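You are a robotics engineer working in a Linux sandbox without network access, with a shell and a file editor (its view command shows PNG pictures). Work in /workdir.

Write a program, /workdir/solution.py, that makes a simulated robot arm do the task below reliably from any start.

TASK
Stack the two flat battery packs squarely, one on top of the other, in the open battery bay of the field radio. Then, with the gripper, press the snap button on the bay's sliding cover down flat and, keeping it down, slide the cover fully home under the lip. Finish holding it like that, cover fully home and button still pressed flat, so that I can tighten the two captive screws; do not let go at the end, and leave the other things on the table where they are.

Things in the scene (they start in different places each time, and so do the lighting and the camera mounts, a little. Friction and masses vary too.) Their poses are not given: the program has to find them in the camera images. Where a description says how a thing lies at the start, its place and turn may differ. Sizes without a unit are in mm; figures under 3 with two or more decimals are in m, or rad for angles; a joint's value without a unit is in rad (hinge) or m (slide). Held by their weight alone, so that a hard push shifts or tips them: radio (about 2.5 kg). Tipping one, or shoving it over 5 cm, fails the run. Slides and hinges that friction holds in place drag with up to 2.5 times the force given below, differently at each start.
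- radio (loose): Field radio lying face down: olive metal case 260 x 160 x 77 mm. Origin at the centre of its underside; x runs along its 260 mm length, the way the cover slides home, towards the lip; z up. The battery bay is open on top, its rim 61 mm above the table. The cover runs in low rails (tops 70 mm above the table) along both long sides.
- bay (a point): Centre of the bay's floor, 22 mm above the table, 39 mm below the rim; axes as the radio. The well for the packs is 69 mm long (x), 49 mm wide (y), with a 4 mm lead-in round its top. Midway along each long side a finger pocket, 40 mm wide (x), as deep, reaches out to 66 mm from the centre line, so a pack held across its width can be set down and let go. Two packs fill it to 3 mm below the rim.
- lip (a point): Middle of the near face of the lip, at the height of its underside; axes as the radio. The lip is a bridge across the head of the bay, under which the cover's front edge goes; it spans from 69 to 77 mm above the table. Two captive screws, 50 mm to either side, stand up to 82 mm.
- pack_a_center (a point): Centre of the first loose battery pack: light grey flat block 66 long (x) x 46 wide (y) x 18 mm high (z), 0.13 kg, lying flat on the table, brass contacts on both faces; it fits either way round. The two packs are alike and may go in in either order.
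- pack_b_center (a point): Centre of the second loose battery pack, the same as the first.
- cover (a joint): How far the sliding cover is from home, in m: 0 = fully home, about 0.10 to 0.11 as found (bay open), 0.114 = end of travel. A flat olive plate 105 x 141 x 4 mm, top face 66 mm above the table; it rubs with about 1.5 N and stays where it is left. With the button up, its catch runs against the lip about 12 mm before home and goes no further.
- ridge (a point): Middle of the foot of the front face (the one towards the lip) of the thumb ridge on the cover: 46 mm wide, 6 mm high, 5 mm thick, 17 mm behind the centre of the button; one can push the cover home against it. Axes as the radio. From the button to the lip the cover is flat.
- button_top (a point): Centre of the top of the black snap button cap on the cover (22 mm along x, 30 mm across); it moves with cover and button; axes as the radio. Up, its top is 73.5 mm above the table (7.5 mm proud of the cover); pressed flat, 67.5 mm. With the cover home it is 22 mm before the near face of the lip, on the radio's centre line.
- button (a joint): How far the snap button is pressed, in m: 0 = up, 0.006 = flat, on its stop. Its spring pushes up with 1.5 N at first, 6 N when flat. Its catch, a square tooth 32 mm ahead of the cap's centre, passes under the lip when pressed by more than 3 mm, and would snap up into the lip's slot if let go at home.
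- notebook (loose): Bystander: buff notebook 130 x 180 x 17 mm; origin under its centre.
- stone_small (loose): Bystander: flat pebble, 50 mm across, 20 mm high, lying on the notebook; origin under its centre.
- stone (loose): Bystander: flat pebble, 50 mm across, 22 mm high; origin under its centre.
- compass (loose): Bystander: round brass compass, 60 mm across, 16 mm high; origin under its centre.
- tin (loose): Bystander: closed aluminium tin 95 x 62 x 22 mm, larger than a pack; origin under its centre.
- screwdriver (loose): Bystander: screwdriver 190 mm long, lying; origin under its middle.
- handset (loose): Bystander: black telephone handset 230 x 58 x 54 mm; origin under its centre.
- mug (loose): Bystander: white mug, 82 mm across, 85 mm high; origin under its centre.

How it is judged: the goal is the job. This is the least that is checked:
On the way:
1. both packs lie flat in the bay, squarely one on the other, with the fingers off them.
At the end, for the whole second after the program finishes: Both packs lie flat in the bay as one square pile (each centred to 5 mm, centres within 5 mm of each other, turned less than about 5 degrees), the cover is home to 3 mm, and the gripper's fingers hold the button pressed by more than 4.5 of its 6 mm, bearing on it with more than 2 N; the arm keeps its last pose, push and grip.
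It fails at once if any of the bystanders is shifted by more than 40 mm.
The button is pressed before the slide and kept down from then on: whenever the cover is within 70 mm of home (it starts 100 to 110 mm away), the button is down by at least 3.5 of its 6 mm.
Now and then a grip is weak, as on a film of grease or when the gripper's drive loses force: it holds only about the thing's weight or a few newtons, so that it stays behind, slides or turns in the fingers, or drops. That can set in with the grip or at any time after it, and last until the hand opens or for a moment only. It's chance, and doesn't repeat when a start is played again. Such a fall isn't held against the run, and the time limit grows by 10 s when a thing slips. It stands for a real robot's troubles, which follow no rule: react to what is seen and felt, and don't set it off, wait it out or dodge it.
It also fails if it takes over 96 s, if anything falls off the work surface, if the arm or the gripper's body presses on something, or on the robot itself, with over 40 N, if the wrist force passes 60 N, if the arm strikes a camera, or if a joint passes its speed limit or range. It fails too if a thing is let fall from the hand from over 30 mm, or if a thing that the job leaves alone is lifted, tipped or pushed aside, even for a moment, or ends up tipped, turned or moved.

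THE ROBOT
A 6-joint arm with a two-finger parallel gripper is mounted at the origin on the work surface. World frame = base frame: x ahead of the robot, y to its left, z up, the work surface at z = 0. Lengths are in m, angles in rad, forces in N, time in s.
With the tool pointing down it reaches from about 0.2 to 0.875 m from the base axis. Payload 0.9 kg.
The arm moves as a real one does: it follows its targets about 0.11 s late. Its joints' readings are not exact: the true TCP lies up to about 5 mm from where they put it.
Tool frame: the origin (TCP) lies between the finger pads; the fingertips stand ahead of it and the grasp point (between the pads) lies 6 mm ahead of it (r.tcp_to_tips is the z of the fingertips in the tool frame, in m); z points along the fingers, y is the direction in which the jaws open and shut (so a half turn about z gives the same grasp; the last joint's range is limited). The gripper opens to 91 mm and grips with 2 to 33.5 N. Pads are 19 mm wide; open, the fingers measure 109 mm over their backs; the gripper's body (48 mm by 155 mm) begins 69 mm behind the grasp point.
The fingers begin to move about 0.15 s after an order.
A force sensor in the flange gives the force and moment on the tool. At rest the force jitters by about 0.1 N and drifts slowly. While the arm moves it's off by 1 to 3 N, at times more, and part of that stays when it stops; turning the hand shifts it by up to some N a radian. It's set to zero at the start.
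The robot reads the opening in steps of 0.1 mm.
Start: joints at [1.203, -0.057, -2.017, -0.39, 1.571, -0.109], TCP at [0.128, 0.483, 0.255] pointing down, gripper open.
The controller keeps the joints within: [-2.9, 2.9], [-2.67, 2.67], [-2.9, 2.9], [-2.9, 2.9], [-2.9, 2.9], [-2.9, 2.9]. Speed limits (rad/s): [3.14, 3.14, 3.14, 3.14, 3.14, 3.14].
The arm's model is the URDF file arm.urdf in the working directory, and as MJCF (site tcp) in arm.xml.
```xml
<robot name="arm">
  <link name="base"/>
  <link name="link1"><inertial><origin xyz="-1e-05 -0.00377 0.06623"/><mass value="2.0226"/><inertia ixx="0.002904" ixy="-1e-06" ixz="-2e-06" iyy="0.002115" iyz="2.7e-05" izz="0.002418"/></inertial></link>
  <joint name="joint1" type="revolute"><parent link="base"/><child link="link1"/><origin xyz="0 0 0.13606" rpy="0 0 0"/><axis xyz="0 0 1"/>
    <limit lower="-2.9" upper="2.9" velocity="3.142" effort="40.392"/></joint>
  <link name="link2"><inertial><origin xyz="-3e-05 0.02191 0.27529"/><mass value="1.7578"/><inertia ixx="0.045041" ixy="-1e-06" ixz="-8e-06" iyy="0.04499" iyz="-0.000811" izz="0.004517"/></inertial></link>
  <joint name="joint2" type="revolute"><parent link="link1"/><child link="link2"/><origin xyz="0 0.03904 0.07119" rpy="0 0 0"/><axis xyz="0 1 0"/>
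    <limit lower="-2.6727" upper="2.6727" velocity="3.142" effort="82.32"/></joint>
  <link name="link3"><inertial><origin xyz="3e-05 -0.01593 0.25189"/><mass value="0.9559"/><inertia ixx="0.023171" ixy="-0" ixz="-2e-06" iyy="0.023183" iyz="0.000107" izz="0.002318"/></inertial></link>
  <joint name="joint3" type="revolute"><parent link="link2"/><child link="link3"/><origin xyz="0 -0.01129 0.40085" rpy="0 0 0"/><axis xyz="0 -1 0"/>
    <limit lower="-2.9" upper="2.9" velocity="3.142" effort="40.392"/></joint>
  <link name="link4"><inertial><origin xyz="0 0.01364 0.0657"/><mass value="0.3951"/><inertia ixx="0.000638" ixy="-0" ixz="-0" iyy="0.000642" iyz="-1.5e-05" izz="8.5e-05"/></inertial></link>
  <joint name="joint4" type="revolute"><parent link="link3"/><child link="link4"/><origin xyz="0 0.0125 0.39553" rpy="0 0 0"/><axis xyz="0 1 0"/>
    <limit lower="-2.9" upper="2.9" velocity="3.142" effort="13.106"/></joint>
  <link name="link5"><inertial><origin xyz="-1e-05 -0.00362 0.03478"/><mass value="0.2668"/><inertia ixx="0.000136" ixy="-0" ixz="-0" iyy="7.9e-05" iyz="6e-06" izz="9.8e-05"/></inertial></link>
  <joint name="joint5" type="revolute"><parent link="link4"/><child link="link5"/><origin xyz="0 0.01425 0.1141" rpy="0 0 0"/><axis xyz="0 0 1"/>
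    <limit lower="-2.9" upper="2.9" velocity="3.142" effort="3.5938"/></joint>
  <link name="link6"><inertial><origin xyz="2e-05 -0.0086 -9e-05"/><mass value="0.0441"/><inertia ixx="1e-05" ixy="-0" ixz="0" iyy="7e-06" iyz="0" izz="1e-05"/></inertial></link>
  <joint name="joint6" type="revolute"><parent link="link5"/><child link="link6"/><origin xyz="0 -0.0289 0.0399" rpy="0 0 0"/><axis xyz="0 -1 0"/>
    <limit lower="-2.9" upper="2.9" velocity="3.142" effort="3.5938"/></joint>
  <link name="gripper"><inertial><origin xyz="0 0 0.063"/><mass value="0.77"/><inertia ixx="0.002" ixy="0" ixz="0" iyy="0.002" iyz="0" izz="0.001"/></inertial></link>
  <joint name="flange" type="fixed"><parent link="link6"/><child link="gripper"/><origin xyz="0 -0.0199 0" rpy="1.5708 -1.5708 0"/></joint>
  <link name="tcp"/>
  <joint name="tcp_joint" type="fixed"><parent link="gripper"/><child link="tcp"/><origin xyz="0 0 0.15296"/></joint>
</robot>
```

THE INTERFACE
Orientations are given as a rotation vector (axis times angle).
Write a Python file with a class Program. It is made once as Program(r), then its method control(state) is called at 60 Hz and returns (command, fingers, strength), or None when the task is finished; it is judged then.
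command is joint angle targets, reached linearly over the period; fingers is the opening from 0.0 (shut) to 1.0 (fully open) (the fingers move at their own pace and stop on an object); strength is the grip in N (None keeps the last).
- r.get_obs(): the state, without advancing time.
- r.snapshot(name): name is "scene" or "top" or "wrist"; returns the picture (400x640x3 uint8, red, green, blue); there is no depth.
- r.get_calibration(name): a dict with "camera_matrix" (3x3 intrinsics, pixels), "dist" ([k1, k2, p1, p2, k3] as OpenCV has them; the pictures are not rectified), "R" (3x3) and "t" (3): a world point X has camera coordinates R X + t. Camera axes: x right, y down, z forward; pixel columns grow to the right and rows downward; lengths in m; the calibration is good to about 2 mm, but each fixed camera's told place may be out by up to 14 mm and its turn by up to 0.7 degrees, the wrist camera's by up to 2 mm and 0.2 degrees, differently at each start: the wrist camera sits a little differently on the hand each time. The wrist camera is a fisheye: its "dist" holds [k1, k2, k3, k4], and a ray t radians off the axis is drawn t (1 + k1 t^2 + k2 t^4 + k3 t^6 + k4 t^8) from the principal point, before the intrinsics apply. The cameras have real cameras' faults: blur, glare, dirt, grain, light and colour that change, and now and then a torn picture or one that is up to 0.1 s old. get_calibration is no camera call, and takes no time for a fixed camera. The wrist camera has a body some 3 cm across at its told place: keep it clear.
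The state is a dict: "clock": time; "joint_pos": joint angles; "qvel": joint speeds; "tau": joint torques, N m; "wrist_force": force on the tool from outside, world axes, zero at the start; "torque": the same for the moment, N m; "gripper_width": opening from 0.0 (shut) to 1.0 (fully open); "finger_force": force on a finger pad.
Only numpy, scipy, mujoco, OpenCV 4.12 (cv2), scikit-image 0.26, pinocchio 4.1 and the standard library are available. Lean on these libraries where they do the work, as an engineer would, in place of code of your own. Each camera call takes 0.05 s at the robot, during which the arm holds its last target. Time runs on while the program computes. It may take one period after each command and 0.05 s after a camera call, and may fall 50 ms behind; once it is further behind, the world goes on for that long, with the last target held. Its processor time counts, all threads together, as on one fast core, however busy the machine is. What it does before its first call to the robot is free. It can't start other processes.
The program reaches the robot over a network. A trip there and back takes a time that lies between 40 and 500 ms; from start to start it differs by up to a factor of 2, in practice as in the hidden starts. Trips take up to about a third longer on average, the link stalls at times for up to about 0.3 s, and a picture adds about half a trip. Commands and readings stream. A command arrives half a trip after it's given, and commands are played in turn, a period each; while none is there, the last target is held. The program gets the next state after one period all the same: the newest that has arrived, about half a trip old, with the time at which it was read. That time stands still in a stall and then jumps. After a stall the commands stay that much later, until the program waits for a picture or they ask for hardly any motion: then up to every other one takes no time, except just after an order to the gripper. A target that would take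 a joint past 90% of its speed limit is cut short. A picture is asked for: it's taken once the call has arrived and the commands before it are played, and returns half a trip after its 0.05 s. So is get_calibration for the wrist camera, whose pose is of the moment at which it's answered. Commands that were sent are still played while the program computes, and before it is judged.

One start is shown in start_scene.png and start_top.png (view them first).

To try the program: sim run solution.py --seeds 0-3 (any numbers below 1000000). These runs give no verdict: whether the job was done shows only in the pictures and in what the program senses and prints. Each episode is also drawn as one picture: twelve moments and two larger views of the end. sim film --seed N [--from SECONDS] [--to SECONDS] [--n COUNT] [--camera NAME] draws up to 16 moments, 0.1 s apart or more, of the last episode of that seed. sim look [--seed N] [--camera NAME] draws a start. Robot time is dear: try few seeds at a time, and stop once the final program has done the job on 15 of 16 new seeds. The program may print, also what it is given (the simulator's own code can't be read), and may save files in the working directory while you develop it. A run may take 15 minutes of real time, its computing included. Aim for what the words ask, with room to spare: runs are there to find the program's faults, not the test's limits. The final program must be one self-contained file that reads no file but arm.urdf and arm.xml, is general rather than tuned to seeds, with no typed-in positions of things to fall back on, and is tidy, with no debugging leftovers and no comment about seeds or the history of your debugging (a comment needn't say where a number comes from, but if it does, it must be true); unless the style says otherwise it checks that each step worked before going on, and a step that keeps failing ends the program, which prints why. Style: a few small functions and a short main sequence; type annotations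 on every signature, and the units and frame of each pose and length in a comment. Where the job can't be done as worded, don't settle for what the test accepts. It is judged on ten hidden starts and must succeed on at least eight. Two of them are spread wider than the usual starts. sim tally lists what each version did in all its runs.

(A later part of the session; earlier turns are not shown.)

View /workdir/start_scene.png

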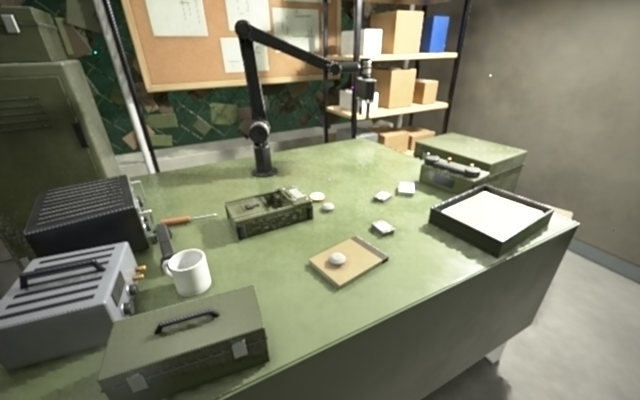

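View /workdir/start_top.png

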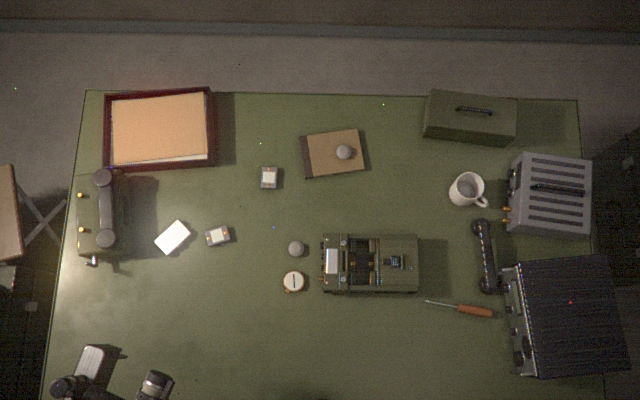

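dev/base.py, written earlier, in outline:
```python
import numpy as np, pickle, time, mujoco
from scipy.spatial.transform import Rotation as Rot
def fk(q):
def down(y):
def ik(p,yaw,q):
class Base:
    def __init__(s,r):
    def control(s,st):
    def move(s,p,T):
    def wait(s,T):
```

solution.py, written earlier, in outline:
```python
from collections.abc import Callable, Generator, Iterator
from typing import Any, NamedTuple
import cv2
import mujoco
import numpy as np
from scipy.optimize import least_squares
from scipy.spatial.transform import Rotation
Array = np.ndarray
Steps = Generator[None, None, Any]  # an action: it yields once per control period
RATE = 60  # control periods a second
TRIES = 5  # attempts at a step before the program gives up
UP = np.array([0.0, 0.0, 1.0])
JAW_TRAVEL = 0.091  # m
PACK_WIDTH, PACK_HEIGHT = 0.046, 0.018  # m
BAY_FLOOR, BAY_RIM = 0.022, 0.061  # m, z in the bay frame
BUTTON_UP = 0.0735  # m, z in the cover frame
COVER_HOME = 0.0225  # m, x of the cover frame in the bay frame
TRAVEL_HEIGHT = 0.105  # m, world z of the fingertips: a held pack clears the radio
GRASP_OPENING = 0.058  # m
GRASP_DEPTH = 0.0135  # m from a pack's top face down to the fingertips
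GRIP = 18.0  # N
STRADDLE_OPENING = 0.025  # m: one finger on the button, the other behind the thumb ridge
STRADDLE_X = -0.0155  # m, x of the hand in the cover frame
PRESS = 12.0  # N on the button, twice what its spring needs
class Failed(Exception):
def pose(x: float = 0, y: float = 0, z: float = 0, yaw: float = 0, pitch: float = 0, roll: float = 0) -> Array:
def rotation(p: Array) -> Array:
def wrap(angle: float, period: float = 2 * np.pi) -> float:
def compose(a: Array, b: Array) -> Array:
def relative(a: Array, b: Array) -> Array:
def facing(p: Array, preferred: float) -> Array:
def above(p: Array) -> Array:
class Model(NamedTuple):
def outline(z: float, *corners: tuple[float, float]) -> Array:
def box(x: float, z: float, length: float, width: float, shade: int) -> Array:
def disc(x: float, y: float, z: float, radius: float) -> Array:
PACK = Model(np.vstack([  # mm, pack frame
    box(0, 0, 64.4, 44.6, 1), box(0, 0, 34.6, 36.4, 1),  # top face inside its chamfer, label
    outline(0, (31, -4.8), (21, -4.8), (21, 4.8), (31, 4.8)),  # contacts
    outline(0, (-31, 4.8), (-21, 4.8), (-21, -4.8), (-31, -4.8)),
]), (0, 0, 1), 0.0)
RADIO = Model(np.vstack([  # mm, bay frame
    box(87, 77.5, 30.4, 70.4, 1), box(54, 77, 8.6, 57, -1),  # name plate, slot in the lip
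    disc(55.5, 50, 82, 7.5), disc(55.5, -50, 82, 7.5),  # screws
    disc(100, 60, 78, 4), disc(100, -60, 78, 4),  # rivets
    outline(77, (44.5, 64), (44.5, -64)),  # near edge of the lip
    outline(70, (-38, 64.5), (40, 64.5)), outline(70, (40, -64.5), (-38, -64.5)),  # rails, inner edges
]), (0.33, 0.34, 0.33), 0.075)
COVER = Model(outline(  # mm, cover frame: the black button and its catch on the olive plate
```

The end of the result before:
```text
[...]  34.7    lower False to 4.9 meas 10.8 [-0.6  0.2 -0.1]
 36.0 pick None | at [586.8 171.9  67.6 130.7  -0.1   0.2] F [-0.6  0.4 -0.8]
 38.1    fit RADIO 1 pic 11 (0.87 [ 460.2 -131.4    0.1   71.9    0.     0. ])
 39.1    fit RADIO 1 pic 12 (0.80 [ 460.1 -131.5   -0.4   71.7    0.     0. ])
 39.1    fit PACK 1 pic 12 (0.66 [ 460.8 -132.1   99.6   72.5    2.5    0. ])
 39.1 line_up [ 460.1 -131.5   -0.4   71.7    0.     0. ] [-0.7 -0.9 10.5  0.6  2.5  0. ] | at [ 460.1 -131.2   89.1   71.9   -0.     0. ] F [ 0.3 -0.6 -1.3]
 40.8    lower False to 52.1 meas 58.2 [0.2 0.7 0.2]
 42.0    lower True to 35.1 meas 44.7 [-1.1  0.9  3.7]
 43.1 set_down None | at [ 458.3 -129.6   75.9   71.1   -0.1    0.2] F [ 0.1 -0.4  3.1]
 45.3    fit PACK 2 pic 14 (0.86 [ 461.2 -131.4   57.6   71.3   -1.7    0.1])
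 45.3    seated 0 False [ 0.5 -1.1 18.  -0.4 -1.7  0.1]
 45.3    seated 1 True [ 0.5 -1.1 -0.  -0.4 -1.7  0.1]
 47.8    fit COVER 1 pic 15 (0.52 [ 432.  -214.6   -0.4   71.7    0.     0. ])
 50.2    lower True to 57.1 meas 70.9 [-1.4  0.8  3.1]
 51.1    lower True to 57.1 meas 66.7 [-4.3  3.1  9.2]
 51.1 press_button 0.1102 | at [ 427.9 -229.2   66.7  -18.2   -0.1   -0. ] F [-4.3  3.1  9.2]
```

```bash
cd /workdir; cat > dev/sl.py <<'E'
import pickle,sys,cv2,numpy as np
sys.path.insert(0,'.')
from solution import *
np.set_printoptions(suppress=True,precision=1,linewidth=200)
ims=[]
for n in sys.argv[2:]:
    L,P=pickle.load(open(f'dev/data/r{n}.pkl','rb'))
    i0=np.where((abs(L[:,19]-.025)<.002)&(L[:,15]>8))[0][0]
    R=rotation(pose(yaw=L[i0,4]+np.pi/2)); print(n)
    for i in range(i0,len(L),int(sys.argv[1])):
        r=L[i]; print('%.1f'%r[0],(r[1:4]-L[i0,7:10])@R*1000,(r[7:10]-L[i0,7:10])@R*1000,L[i-3:i+3,13:16].mean(0)@R,(r[16:19]-L[i0-150,16:19])@R/.17,'%.1f'%(r[19]*1000))
    ims.append(np.hstack([cv2.resize(p[0][0][120:320,170:420,::-1],None,fx=2.6,fy=2.6,interpolation=cv2.INTER_CUBIC) for p in P[-2:]]))
cv2.imwrite('/tmp/a.png',np.vstack(ims))
E
python dev/sl.py 20 2236595 2236705 2236546
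```

View /tmp/a.png

```text
2236595
45.4 [-0.   0.7 -1.9] [0. 0. 0.] [2.2 2.4 8.1] [ 3.6 -3.4  0.3] 25.0
45.8 [-0.  1. -2.] [-0.5 -0.2 -0.1] [ 2.7  4.2 10.8] [ 4.8 -4.6  0.3] 25.0
46.1 [ 3.   1.4 -2.1] [-0.5 -0.1 -0.1] [ 2.9  4.2 11.4] [ 4.7 -4.4  0.4] 25.0
46.4 [ 7.3  1.5 -2.2] [0.5 0.8 0.2] [-3.  -1.8  5.8] [-1.8  3.1 -0.1] 24.9
46.8 [ 7.3  1.4 -2.5] [2.1 0.8 0.1] [-3.6 -1.6  5.6] [-1.5  2.9 -0.1] 24.9
47.1 [ 7.3  1.2 -2.9] [2.1 0.8 0.1] [-3.6 -1.3  5.6] [-1.3  2.8 -0.2] 24.9
47.4 [ 7.3  1.1 -3.2] [2.1 0.7 0.2] [-3.4 -0.9  5.7] [-1.   2.6 -0.2] 24.9
47.8 [ 7.3  1.1 -3.5] [2.1 0.6 0.1] [-2.9 -0.5  6.6] [-0.3  2.  -0.1] 24.9
48.1 [ 9.6  1.  -3.7] [2.1 0.5 0. ] [-2.3 -0.1  7.8] [ 0.4  1.3 -0.1] 24.9
48.4 [16.3  1.  -3.9] [ 5.3  0.4 -0.1] [-3.4  0.5  9.6] [0.9 2.7 0. ] 24.9
48.8 [23.   1.1 -4. ] [11.8  0.4 -0.2] [-3.7  0.5  9.7] [1.1 2.7 0. ] 24.9
49.1 [29.6  1.2 -4.1] [18.4  0.4 -0.2] [-3.9  0.8 10.5] [ 1.2  2.7 -0. ] 24.9
49.4 [36.3  1.2 -4.2] [25.   0.3 -0.2] [-3.9  0.9 10.1] [ 1.3  2.8 -0. ] 24.9
49.8 [43.   1.3 -4.2] [31.6  0.3 -0.2] [-4.2  1.1 10.9] [1.4 2.7 0. ] 24.9
50.1 [49.6  1.4 -4.3] [38.2  0.3 -0.2] [-3.6  1.  10.9] [ 1.4  2.6 -0. ] 24.9
50.4 [56.3  1.6 -4.3] [44.9  0.3 -0.2] [-3.7  1.3 11.5] [1.5 2.7 0.1] 24.9
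50.8 [63.   1.7 -4.4] [51.5  0.2 -0.2] [-3.9  1.1 11.1] [ 1.5  2.7 -0. ] 24.9
51.1 [69.6  1.8 -4.4] [58.2  0.2 -0.2] [-3.4  0.9 10.8] [1.6 2.7 0.1] 24.9
51.4 [76.3  1.9 -4.5] [64.8  0.2 -0.3] [-3.2  1.1 11.2] [1.7 2.7 0.1] 24.9
51.8 [83.   2.  -4.5] [71.5  0.2 -0.3] [-3.1  0.9 11.4] [1.7 2.7 0. ] 24.9
52.1 [89.6  2.1 -4.5] [78.2  0.1 -0.3] [-3.8  1.6 11.2] [1.6 2.5 0.1] 24.9
52.4 [96.3  2.2 -4.6] [84.8  0.1 -0.3] [-3.2  1.2 11.3] [1.7 2.6 0.1] 24.9
52.8 [100.1   2.4  -4.6] [91.3  0.1 -0.3] [-3.3  1.2 11.3] [1.7 2.4 0. ] 24.9
53.1 [102.5   2.5  -4.6] [93.9  0.1 -0.3] [-3.2  1.  11.4] [1.4 2.6 0.1] 24.9
53.4 [104.8   2.6  -4.7] [96.2  0.1 -0.3] [-3.3  1.1 11.4] [1.2 2.6 0.1] 24.9
53.8 [107.1   2.7  -4.7] [98.6  0.2 -0.3] [-3.4  1.1 11.4] [ 1.1  2.6 -0. ] 24.9
54.1 [109.5   2.8  -4.7] [100.9   0.2  -0.3] [-3.8  0.8 11.1] [0.9 2.6 0.1] 24.9
54.4 [111.8   2.8  -4.8] [103.3   0.2  -0.3] [-3.6  0.7 11.3] [ 0.9  2.6 -0. ] 24.9
54.8 [114.1   2.9  -4.8] [105.6   0.2  -0.3] [-4.1  0.1 10.7] [ 0.7  3.3 -0.1] 24.9
55.1 [116.5   2.8  -5. ] [106.3   0.5  -0.2] [-6.2 -0.9  8.8] [-0.4  5.9 -0. ] 24.9
55.4 [118.8   2.8  -5.1] [108.4   0.4  -0.3] [-6.4 -0.1  9.8] [ 0.2  6.2 -0.1] 24.9
55.8 [121.1   2.7  -5.2] [110.6   0.3  -0.3] [-6.5 -0.  10.1] [0.3 6.3 0. ] 24.9
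56.1 [123.5   2.7  -5.3] [112.9   0.2  -0.3] [-6.5 -0.2 10.1] [ 0.3  6.3 -0. ] 24.9
56.4 [125.8   2.7  -5.4] [115.2   0.1  -0.3] [-6.8 -0.  10.2] [ 0.3  6.3 -0. ] 24.9
56.8 [128.1   2.7  -5.5] [117.4   0.   -0.3] [-6.7 -0.1 10.5] [ 0.3  6.3 -0.1] 24.9
57.1 [130.5   2.7  -5.5] [119.7  -0.1  -0.3] [-6.6  0.  10.6] [0.3 6.4 0.1] 24.9
2236705
51.0 [-0.3  0.6 -1.9] [0. 0. 0.] [1.  3.9 8. ] [ 4.2 -1.4  0.3] 25.0
51.4 [-0.3  1.1 -2.1] [ 0.1 -0.7 -0.2] [ 1.4  5.5 11. ] [ 5.9 -2.   0.4] 25.0
51.7 [ 2.4  1.6 -2.1] [ 0.1 -0.6 -0.2] [ 1.2  5.1 12. ] [ 5.5 -2.   0.4] 25.0
52.0 [ 9.   2.  -2.1] [ 0.4 -0.1 -0.1] [-1.7  1.7  9.5] [2.  2.  0.1] 24.9
52.4 [15.7  2.1 -2.3] [ 5.1 -0.  -0. ] [-3.8  1.5  8.3] [1.3 3.3 0.1] 24.9
52.7 [22.4  2.3 -2.5] [11.9 -0.  -0.1] [-4.   2.   8.8] [1.7 3.3 0.1] 24.9
53.0 [29.   2.4 -2.6] [18.4 -0.  -0.1] [-4.   1.1  9.2] [1.7 3.1 0.3] 24.9
53.4 [35.7  2.6 -2.7] [25.2 -0.  -0.1] [-3.6  2.1  9.9] [1.8 3.2 0.2] 24.9
53.7 [42.4  2.8 -2.9] [31.8 -0.  -0.1] [-3.4  1.7 10.2] [1.9 3.1 0.1] 24.9
54.0 [49.  3. -3.] [38.5  0.  -0.2] [-3.8  1.8 10.5] [1.8 3.1 0.1] 24.9
54.4 [55.7  3.1 -3. ] [45.3  0.  -0.2] [-4.1  1.4 10.2] [1.7 3.  0.1] 24.9
54.7 [62.4  3.3 -3.1] [52.1  0.1 -0.2] [-3.5  1.8 10.4] [1.6 3.1 0.1] 24.9
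55.0 [69.   3.5 -3.2] [58.8  0.1 -0.2] [-3.8  1.7 10.6] [1.5 3.1 0.1] 24.9
55.4 [75.7  3.7 -3.3] [65.5  0.1 -0.2] [-3.8  1.4 10.7] [1.5 3.1 0.2] 24.9
55.7 [82.4  3.8 -3.3] [72.2  0.1 -0.2] [-3.6  1.7 10.5] [1.4 3.  0. ] 24.9
56.0 [89.   4.  -3.4] [78.9  0.2 -0.2] [-4.1  1.9 10.5] [1.4 3.  0.1] 24.9
56.4 [95.7  4.1 -3.5] [85.5  0.2 -0.2] [-4.   1.2 10.5] [1.2 2.9 0. ] 24.9
56.7 [102.1   4.2  -3.5] [92.4  0.2 -0.2] [-3.8  1.2 10.5] [1.  3.1 0.1] 24.9
57.0 [104.5   4.3  -3.6] [97.6  0.3 -0.2] [-3.6  0.5 10. ] [ 0.4  3.1 -0. ] 24.9
57.4 [106.8   4.3  -3.7] [99.9  0.3 -0.1] [-3.8  0.2  9.8] [ 0.3  3.1 -0. ] 24.9
57.7 [109.1   4.4  -3.8] [102.3   0.4  -0.1] [-3.5  0.2  9.3] [ 0.1  3.1 -0.1] 24.9
58.0 [111.5   4.4  -4. ] [104.5   0.4  -0.1] [-4.   0.8  9.3] [-0.2  3.1 -0. ] 24.9
58.4 [113.8   4.4  -4.1] [106.5   0.4  -0.1] [-3.8  0.1  9.7] [-0.1  3.1  0. ] 24.9
58.7 [116.1   4.4  -4.2] [108.6   0.4  -0.2] [-3.9  0.2 10.3] [-0.2  4.1 -0. ] 24.9
59.0 [118.5   4.5  -4.3] [109.    0.5  -0.3] [-6.7 -0.  10.4] [-0.3  6.8 -0. ] 24.9
59.4 [120.8   4.5  -4.3] [111.2   0.4  -0.3] [-6.4  0.3 11. ] [0.  6.1 0. ] 24.9
59.7 [123.1   4.5  -4.4] [113.5   0.4  -0.3] [-6.6  0.2 11.1] [ 0.   6.2 -0. ] 24.9
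60.0 [125.5   4.5  -4.4] [115.9   0.3  -0.3] [-6.3  0.6 10.8] [ 0.1  6.2 -0.1] 24.9
60.4 [127.8   4.6  -4.5] [118.2   0.2  -0.3] [-6.8  0.4 11.2] [0.  6.2 0. ] 24.9
60.7 [130.1   4.6  -4.5] [120.6   0.2  -0.3] [-6.4  0.3 11.1] [ 0.   6.1 -0.2] 24.9
61.0 [132.5   4.6  -4.6] [122.9   0.2  -0.3] [-6.8  0.5 11. ] [-0.1  6.1 -0.1] 24.9
61.4 [134.8   4.6  -4.6] [125.3   0.2  -0.3] [-6.3 -0.  11.5] [ 0.   6.2 -0. ] 24.9
2236546
41.7 [-0.   0.6 -2.3] [0. 0. 0.] [2.2 4.3 8.3] [ 5.  -3.6  0.4] 25.0
42.1 [-0.   1.2 -2.5] [-0.2 -0.2 -0.1] [ 2.4  6.  11.5] [ 7.  -4.2  0.5] 25.0
42.4 [ 3.   1.8 -2.5] [-0.3 -0.2 -0.2] [ 2.5  5.5 12.2] [ 6.2 -4.2  0.5] 25.0
42.7 [ 9.   2.  -2.6] [0.  0.9 0.1] [-2.  -1.   7.1] [-1.1  2.2  0. ] 24.9
43.1 [ 9.   1.8 -2.9] [1.9 0.9 0.1] [-3.1 -0.9  6.6] [-1.   2.3 -0.1] 24.9
43.4 [ 9.   1.7 -3.1] [1.9 0.9 0.1] [-3.1 -0.7  6.5] [-0.7  2.1  0. ] 24.9
43.7 [ 9.   1.7 -3.4] [1.9 0.9 0.1] [-2.8 -0.6  6.5] [-0.6  2.  -0.1] 24.9
44.1 [ 9.   1.6 -3.7] [1.9 0.8 0.1] [-2.7 -0.4  6.4] [-0.6  2.  -0.1] 24.9
44.4 [ 9.   1.6 -4. ] [1.9 0.8 0.1] [-2.5 -0.2  6.5] [-0.3  1.9 -0. ] 24.9
44.7 [ 9.   1.6 -4.2] [1.9 0.7 0.1] [-2.2  0.3  7.3] [0.4 1.5 0. ] 24.9
45.1 [13.   1.7 -4.4] [ 2.2  0.7 -0. ] [-3.   0.8  8.5] [0.8 2.2 0.1] 24.9
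45.4 [19.6  1.8 -4.5] [ 7.3  0.5 -0.2] [-2.8  1.3 10.9] [1.9 2.  0.1] 24.9
45.7 [26.3  1.9 -4.6] [14.1  0.5 -0.2] [-3.2  1.5 11. ] [1.8 2.  0.2] 24.9
46.1 [33.   2.1 -4.6] [20.7  0.5 -0.2] [-3.2  1.5 10.9] [1.8 2.1 0.1] 24.9
46.4 [39.6  2.2 -4.7] [27.4  0.5 -0.2] [-2.8  1.1 11.1] [1.6 2.1 0.1] 24.9
46.7 [46.3  2.3 -4.7] [34.1  0.4 -0.2] [-3.1  1.2 11.3] [1.6 2.1 0.1] 24.9
47.1 [53.   2.4 -4.8] [40.8  0.4 -0.2] [-3.1  1.  11.2] [1.5 2.  0.1] 24.9
47.4 [59.6  2.6 -4.8] [47.6  0.4 -0.2] [-2.7  1.4 11.2] [1.6 1.9 0.1] 24.9
47.7 [66.3  2.7 -4.9] [54.3  0.4 -0.2] [-3.2  0.9 11.5] [1.6 2.1 0.2] 24.9
48.1 [73.   2.8 -4.9] [60.9  0.3 -0.2] [-3.2  1.5 11.1] [1.6 2.  0.1] 24.9
48.4 [79.6  2.9 -4.9] [67.6  0.3 -0.2] [-2.5  0.8 11.6] [1.4 2.  0.1] 24.9
48.7 [86.3  3.  -4.9] [74.3  0.3 -0.2] [-3.   1.4 11.5] [1.5 2.  0.1] 24.9
49.1 [93.   3.1 -5. ] [81.   0.3 -0.2] [-3.1  0.9 11.3] [1.3 1.9 0.2] 24.9
49.4 [99.6  3.2 -5. ] [87.9  0.3 -0.2] [-2.9  0.8 12.3] [1.3 2.  0.1] 24.9
49.7 [102.    3.2  -5. ] [92.7  0.2 -0.3] [-3.1  0.8 11.8] [1.3 2.  0.1] 24.9
50.1 [104.3   3.3  -5. ] [95.   0.3 -0.2] [-3.2  0.9 11.5] [1.2 1.9 0.1] 24.9
50.4 [106.6   3.4  -5. ] [97.3  0.3 -0.2] [-2.9  0.8 11.7] [0.9 1.9 0.1] 24.9
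50.7 [109.    3.4  -5.1] [99.7  0.3 -0.2] [-3.   0.5 11.5] [1.  1.9 0.1] 24.9
51.1 [111.3   3.5  -5.1] [102.1   0.3  -0.2] [-2.9  0.5 11.7] [0.9 1.9 0.1] 24.9
51.4 [113.6   3.6  -5.1] [103.    0.3  -0.2] [-4.9  0.2 10.3] [0.6 4.3 0.1] 24.9
51.7 [116.    3.5  -5.3] [103.2   0.5  -0.2] [-7.1 -0.4  9. ] [-0.4  6.9 -0. ] 24.9
52.1 [116.2   3.5  -5.4] [103.4   0.5  -0.2] [-8.4 -0.7  8.6] [-0.6  8.2 -0. ] 24.9
52.4 [116.2   3.4  -5.6] [103.4   0.5  -0.2] [-8.2 -0.6  8.5] [-0.4  8.2  0. ] 24.9
52.7 [116.2   3.3  -5.8] [103.3   0.5  -0.2] [-8.2 -0.4  8.6] [-0.3  8.1 -0.1] 24.9
```

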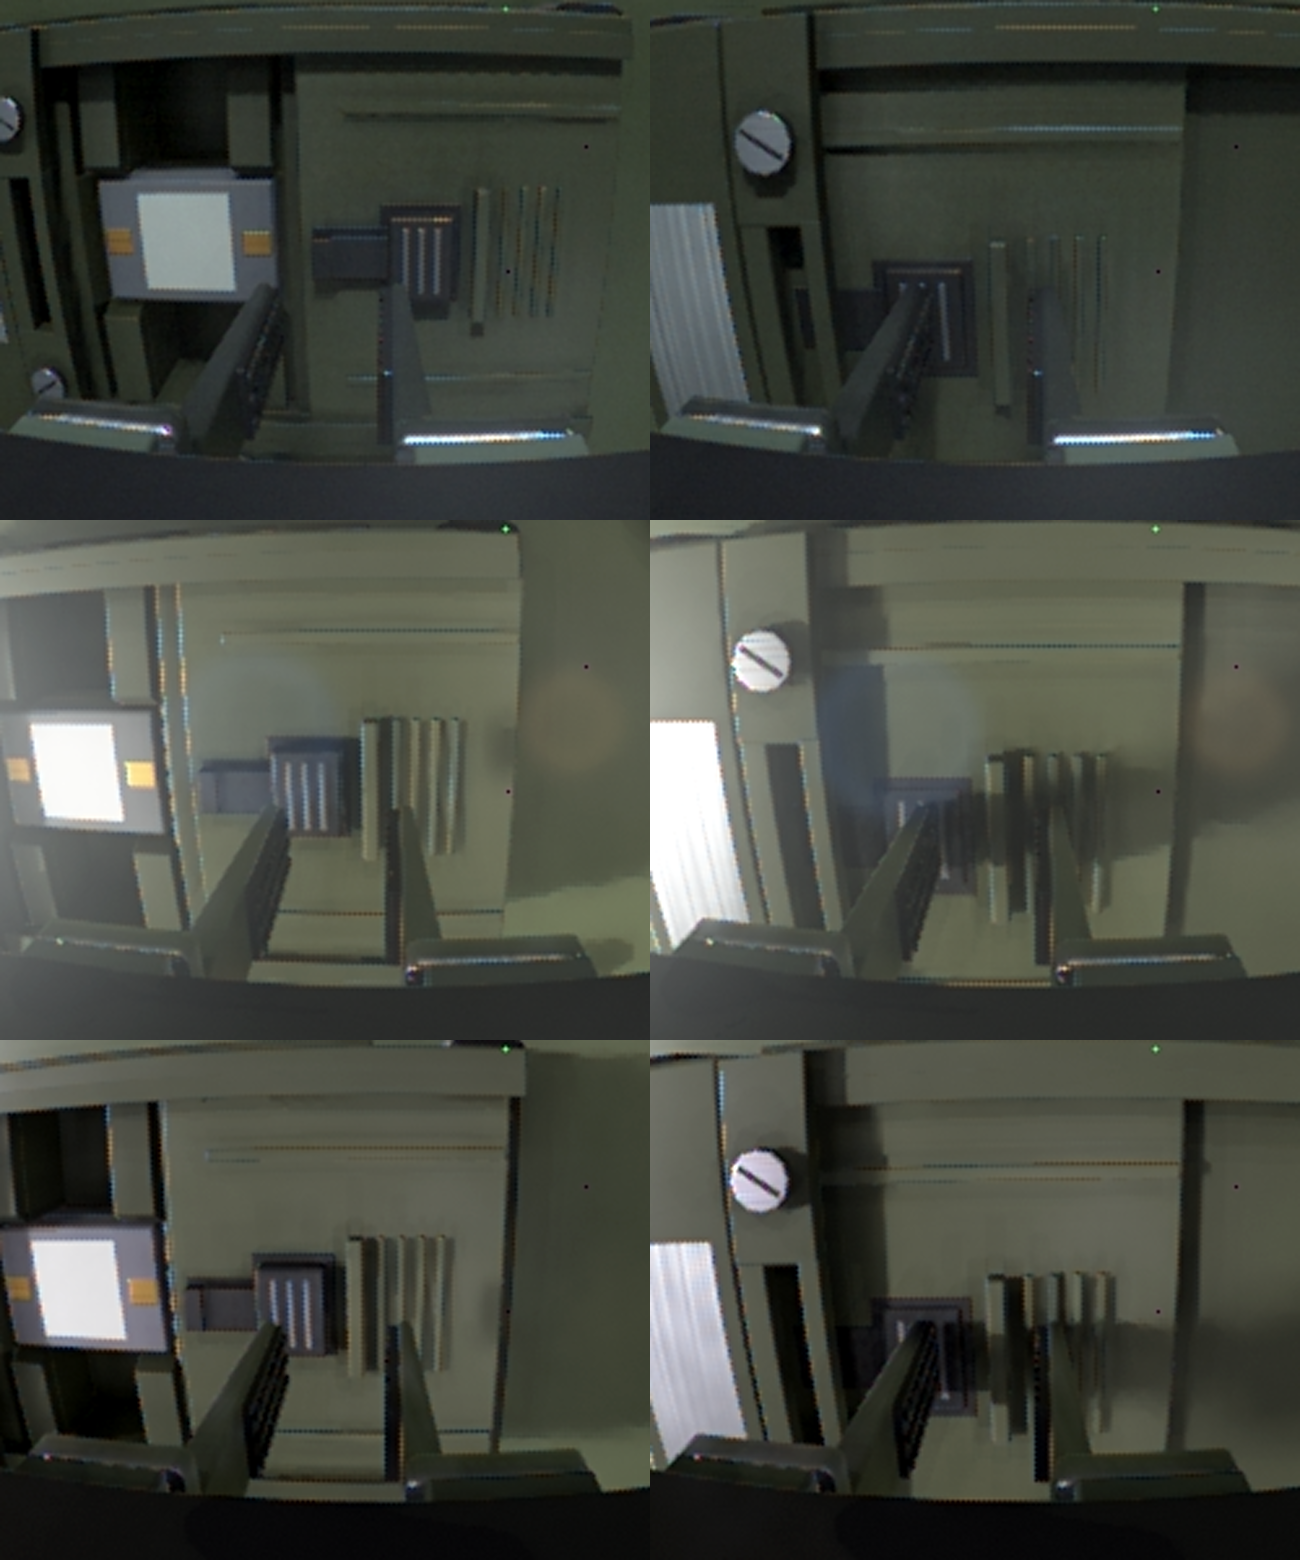

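```bash
cd /workdir; cat > dev/st.py <<'E'
import pickle,sys,cv2,numpy as np,glob
sys.path.insert(0,'.')
from solution import *
import base
np.set_printoptions(suppress=True,precision=2,linewidth=200)
def ikp(p,q):
    R=rotation(p)@Hand.TOOL; t=p[:3]-.017*R[:,2]; J=np.zeros((6,6)); q=q.copy()
    for _ in range(20):
        a,B=base.fk(q); e=np.r_[t-a,Rotation.from_matrix(R@B.T).as_rotvec()]
        mujoco.mj_comPos(base.M,base.Dd); mujoco.mj_jac(base.M,base.Dd,J[:3],J[3:],a,7); q+=np.clip(np.linalg.solve(J,e),-.4,.4)
    mujoco.mj_jac(base.M,base.Dd,J[:3],J[3:],p[:3],7)
    return q,J
for f in sorted(glob.glob('dev/data/r*.pkl')):
    L,P=pickle.load(open(f,'rb'))
    i0=np.where((abs(L[:,19]-.025)<.002)&(L[:,15]>8))[0][0]
    for i in (i0+28,i0+115,len(L)-2):
        r=L[i]; q0=np.array([0,.5,-1.6,-.5,1.57,0]); q,J=ikp(r[1:7],q0); qm,_=ikp(r[7:13],q)
        F=L[i-3:i+3,13:16].mean(0); tq=J[:3].T@F
        print(f[-9:],F,'tau',tq,'dq',(qm-q)*1000,'k',tq/(qm-q))
for w in [(0.5,1.5,-2.0),(.3,1.2,-1.),(.3,1.,-.5),(.33,.34,.33)]:
  print(w); C=COVER._replace(colour=w)
  for f in sorted(glob.glob('dev/data/r*.pkl')):
    L,P=pickle.load(open(f,'rb')); o=[]
    for k in (-2,-1):
        v=View(*P[k][0]); h=P[k][1]; g=compose(pose(h[0],h[1],0,h[3]+np.pi/2),pose(.0155))
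        if k==-1:
            b=fit_near(v,RADIO,compose(g,pose(-.0225)),.015,LEVEL); c=fit_near(v,C,compose(b.pose,pose(.0225)),.015,SLIDING)
            o+=['end',round(b.score,2),round(c.score,2),relative(b.pose,c.pose)[:2]*1000,relative(b.pose,h)[:3]*1000]
        else:
            c=fit_near(v,C,g,.05,SLIDING); o+=[round(c.score,2),c.pose[:2]*1000,'bad',round(fit_near(v,C,compose(c.pose,pose(0,.035)),.015,SLIDING).score,2)]
    print('  ',*o)
E
python dev/st.py
```

```text
36546.pkl [-6.11  1.92 11.7 ] tau [-0.09 -6.26  1.86 -0.41 -0.15 -0.  ] dq [ 0.71 -1.93  2.56 -0.08  0.51  0.4 ] k [-122.25 3237.66  726.73 4912.32 -302.6    -0.01]
36546.pkl [ 0.81 -2.92  6.56] tau [-1.54 -4.26  3.77 -1.42 -0.52  0.  ] dq [-6.79 -0.78  5.4  -3.86 -7.9   1.94] k [ 227.49 5474.43  697.4   369.     65.55    0.  ]
36546.pkl [ 1.02 -8.19  8.63] tau [-4.59 -5.38  5.09 -1.97 -1.69  0.  ] dq [-12.96  -1.75   7.84  -8.17 -17.42   0.11] k [ 354.52 3076.32  649.44  240.53   96.92    0.  ]
36595.pkl [-4.81  0.99 11.08] tau [-0.18 -5.13  1.95 -0.65 -0.18 -0.  ] dq [ 2.81 -2.03  2.08 -0.49 -4.16  0.54] k [ -63.73 2534.33  937.51 1333.86   44.33   -0.  ]
36595.pkl [ 2.24 -2.82  5.54] tau [-1.13 -3.33  3.86 -1.53 -0.4   0.  ] dq [-4.06 -1.3   5.07 -3.43 -6.59  2.78] k [ 277.35 2562.71  762.71  446.79   61.06    0.  ]
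36595.pkl [ 2.34 -6.08 10.47] tau [-2.75 -5.27  5.81 -2.33 -1.23 -0.  ] dq [-10.57   0.38  10.49  -8.46 -13.44  -2.84] k [   260.13 -13844.09    553.35    275.75     91.51      0.  ]
36705.pkl [-4.63  2.88 11.52] tau [ 0.17 -4.76  1.62 -0.58 -0.06 -0.  ] dq [ 1.88 -1.42  2.77 -0.85  0.18  0.23] k [  89.73 3344.17  585.89  686.23 -321.05   -0.01]
36705.pkl [-2.6  -3.18  9.43] tau [-1.91 -4.41  3.4  -1.33 -0.89 -0.  ] dq [-15.16   1.25   6.71  -2.83 -10.87  -9.54] k [  125.7  -3539.89   506.29   470.7     81.83     0.  ]
36705.pkl [-1.98 -6.02 11.48] tau [-3.   -5.44  4.49 -1.78 -1.39  0.  ] dq [-12.63  -3.76   4.2   -5.34 -16.01  -4.29] k [ 237.52 1447.52 1070.83  333.55   86.54   -0.  ]
(0.5, 1.5, -2.0)
   0.56 [ 581.45 -181.84] bad 0.17 end 0.66 0.56 [21.5  -0.82] [ 7.34  0.11 64.92]
   0.53 [ 503.76 -127.41] bad 0.15 end 0.63 0.56 [21.67 -1.06] [ 6.53 -0.79 64.93]
   0.5 [ 432.15 -214.32] bad 0.27 end 0.62 0.44 [21.74 -0.96] [ 5.26 -0.37 65.86]
(0.3, 1.2, -1.0)
   0.56 [ 581.98 -185.17] bad 0.41 end 0.66 0.48 [21.42 -1.19] [ 7.34  0.11 64.92]
   0.59 [ 502.95 -127.66] bad 0.17 end 0.63 0.62 [21.78 -1.05] [ 6.53 -0.79 64.93]
   0.48 [ 430.99 -218.22] bad 0.33 end 0.62 0.32 [21.62 -1.22] [ 5.26 -0.37 65.86]
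(0.3, 1.0, -0.5)
   0.59 [ 582.08 -185.15] bad 0.39 end 0.66 0.53 [21.35 -1.22] [ 7.34  0.11 64.92]
   0.55 [ 498.02 -129.54] bad 0.26 end 0.63 0.61 [21.75 -1.02] [ 6.53 -0.79 64.93]
   0.48 [ 431.05 -218.14] bad 0.32 end 0.62 0.3 [21.55 -1.22] [ 5.26 -0.37 65.86]
(0.33, 0.34, 0.33)
   0.68 [ 580.58 -185.26] bad 0.44 end 0.66 0.45 [21.3  -1.27] [ 7.34  0.11 64.92]
   0.61 [ 498.19 -129.46] bad 0.29 end 0.63 0.64 [21.79 -0.99] [ 6.53 -0.79 64.93]
   0.5 [ 431.04 -218.14] bad 0.33 end 0.62 0.33 [ 8.86 -1.21] [ 5.26 -0.37 65.86]
```

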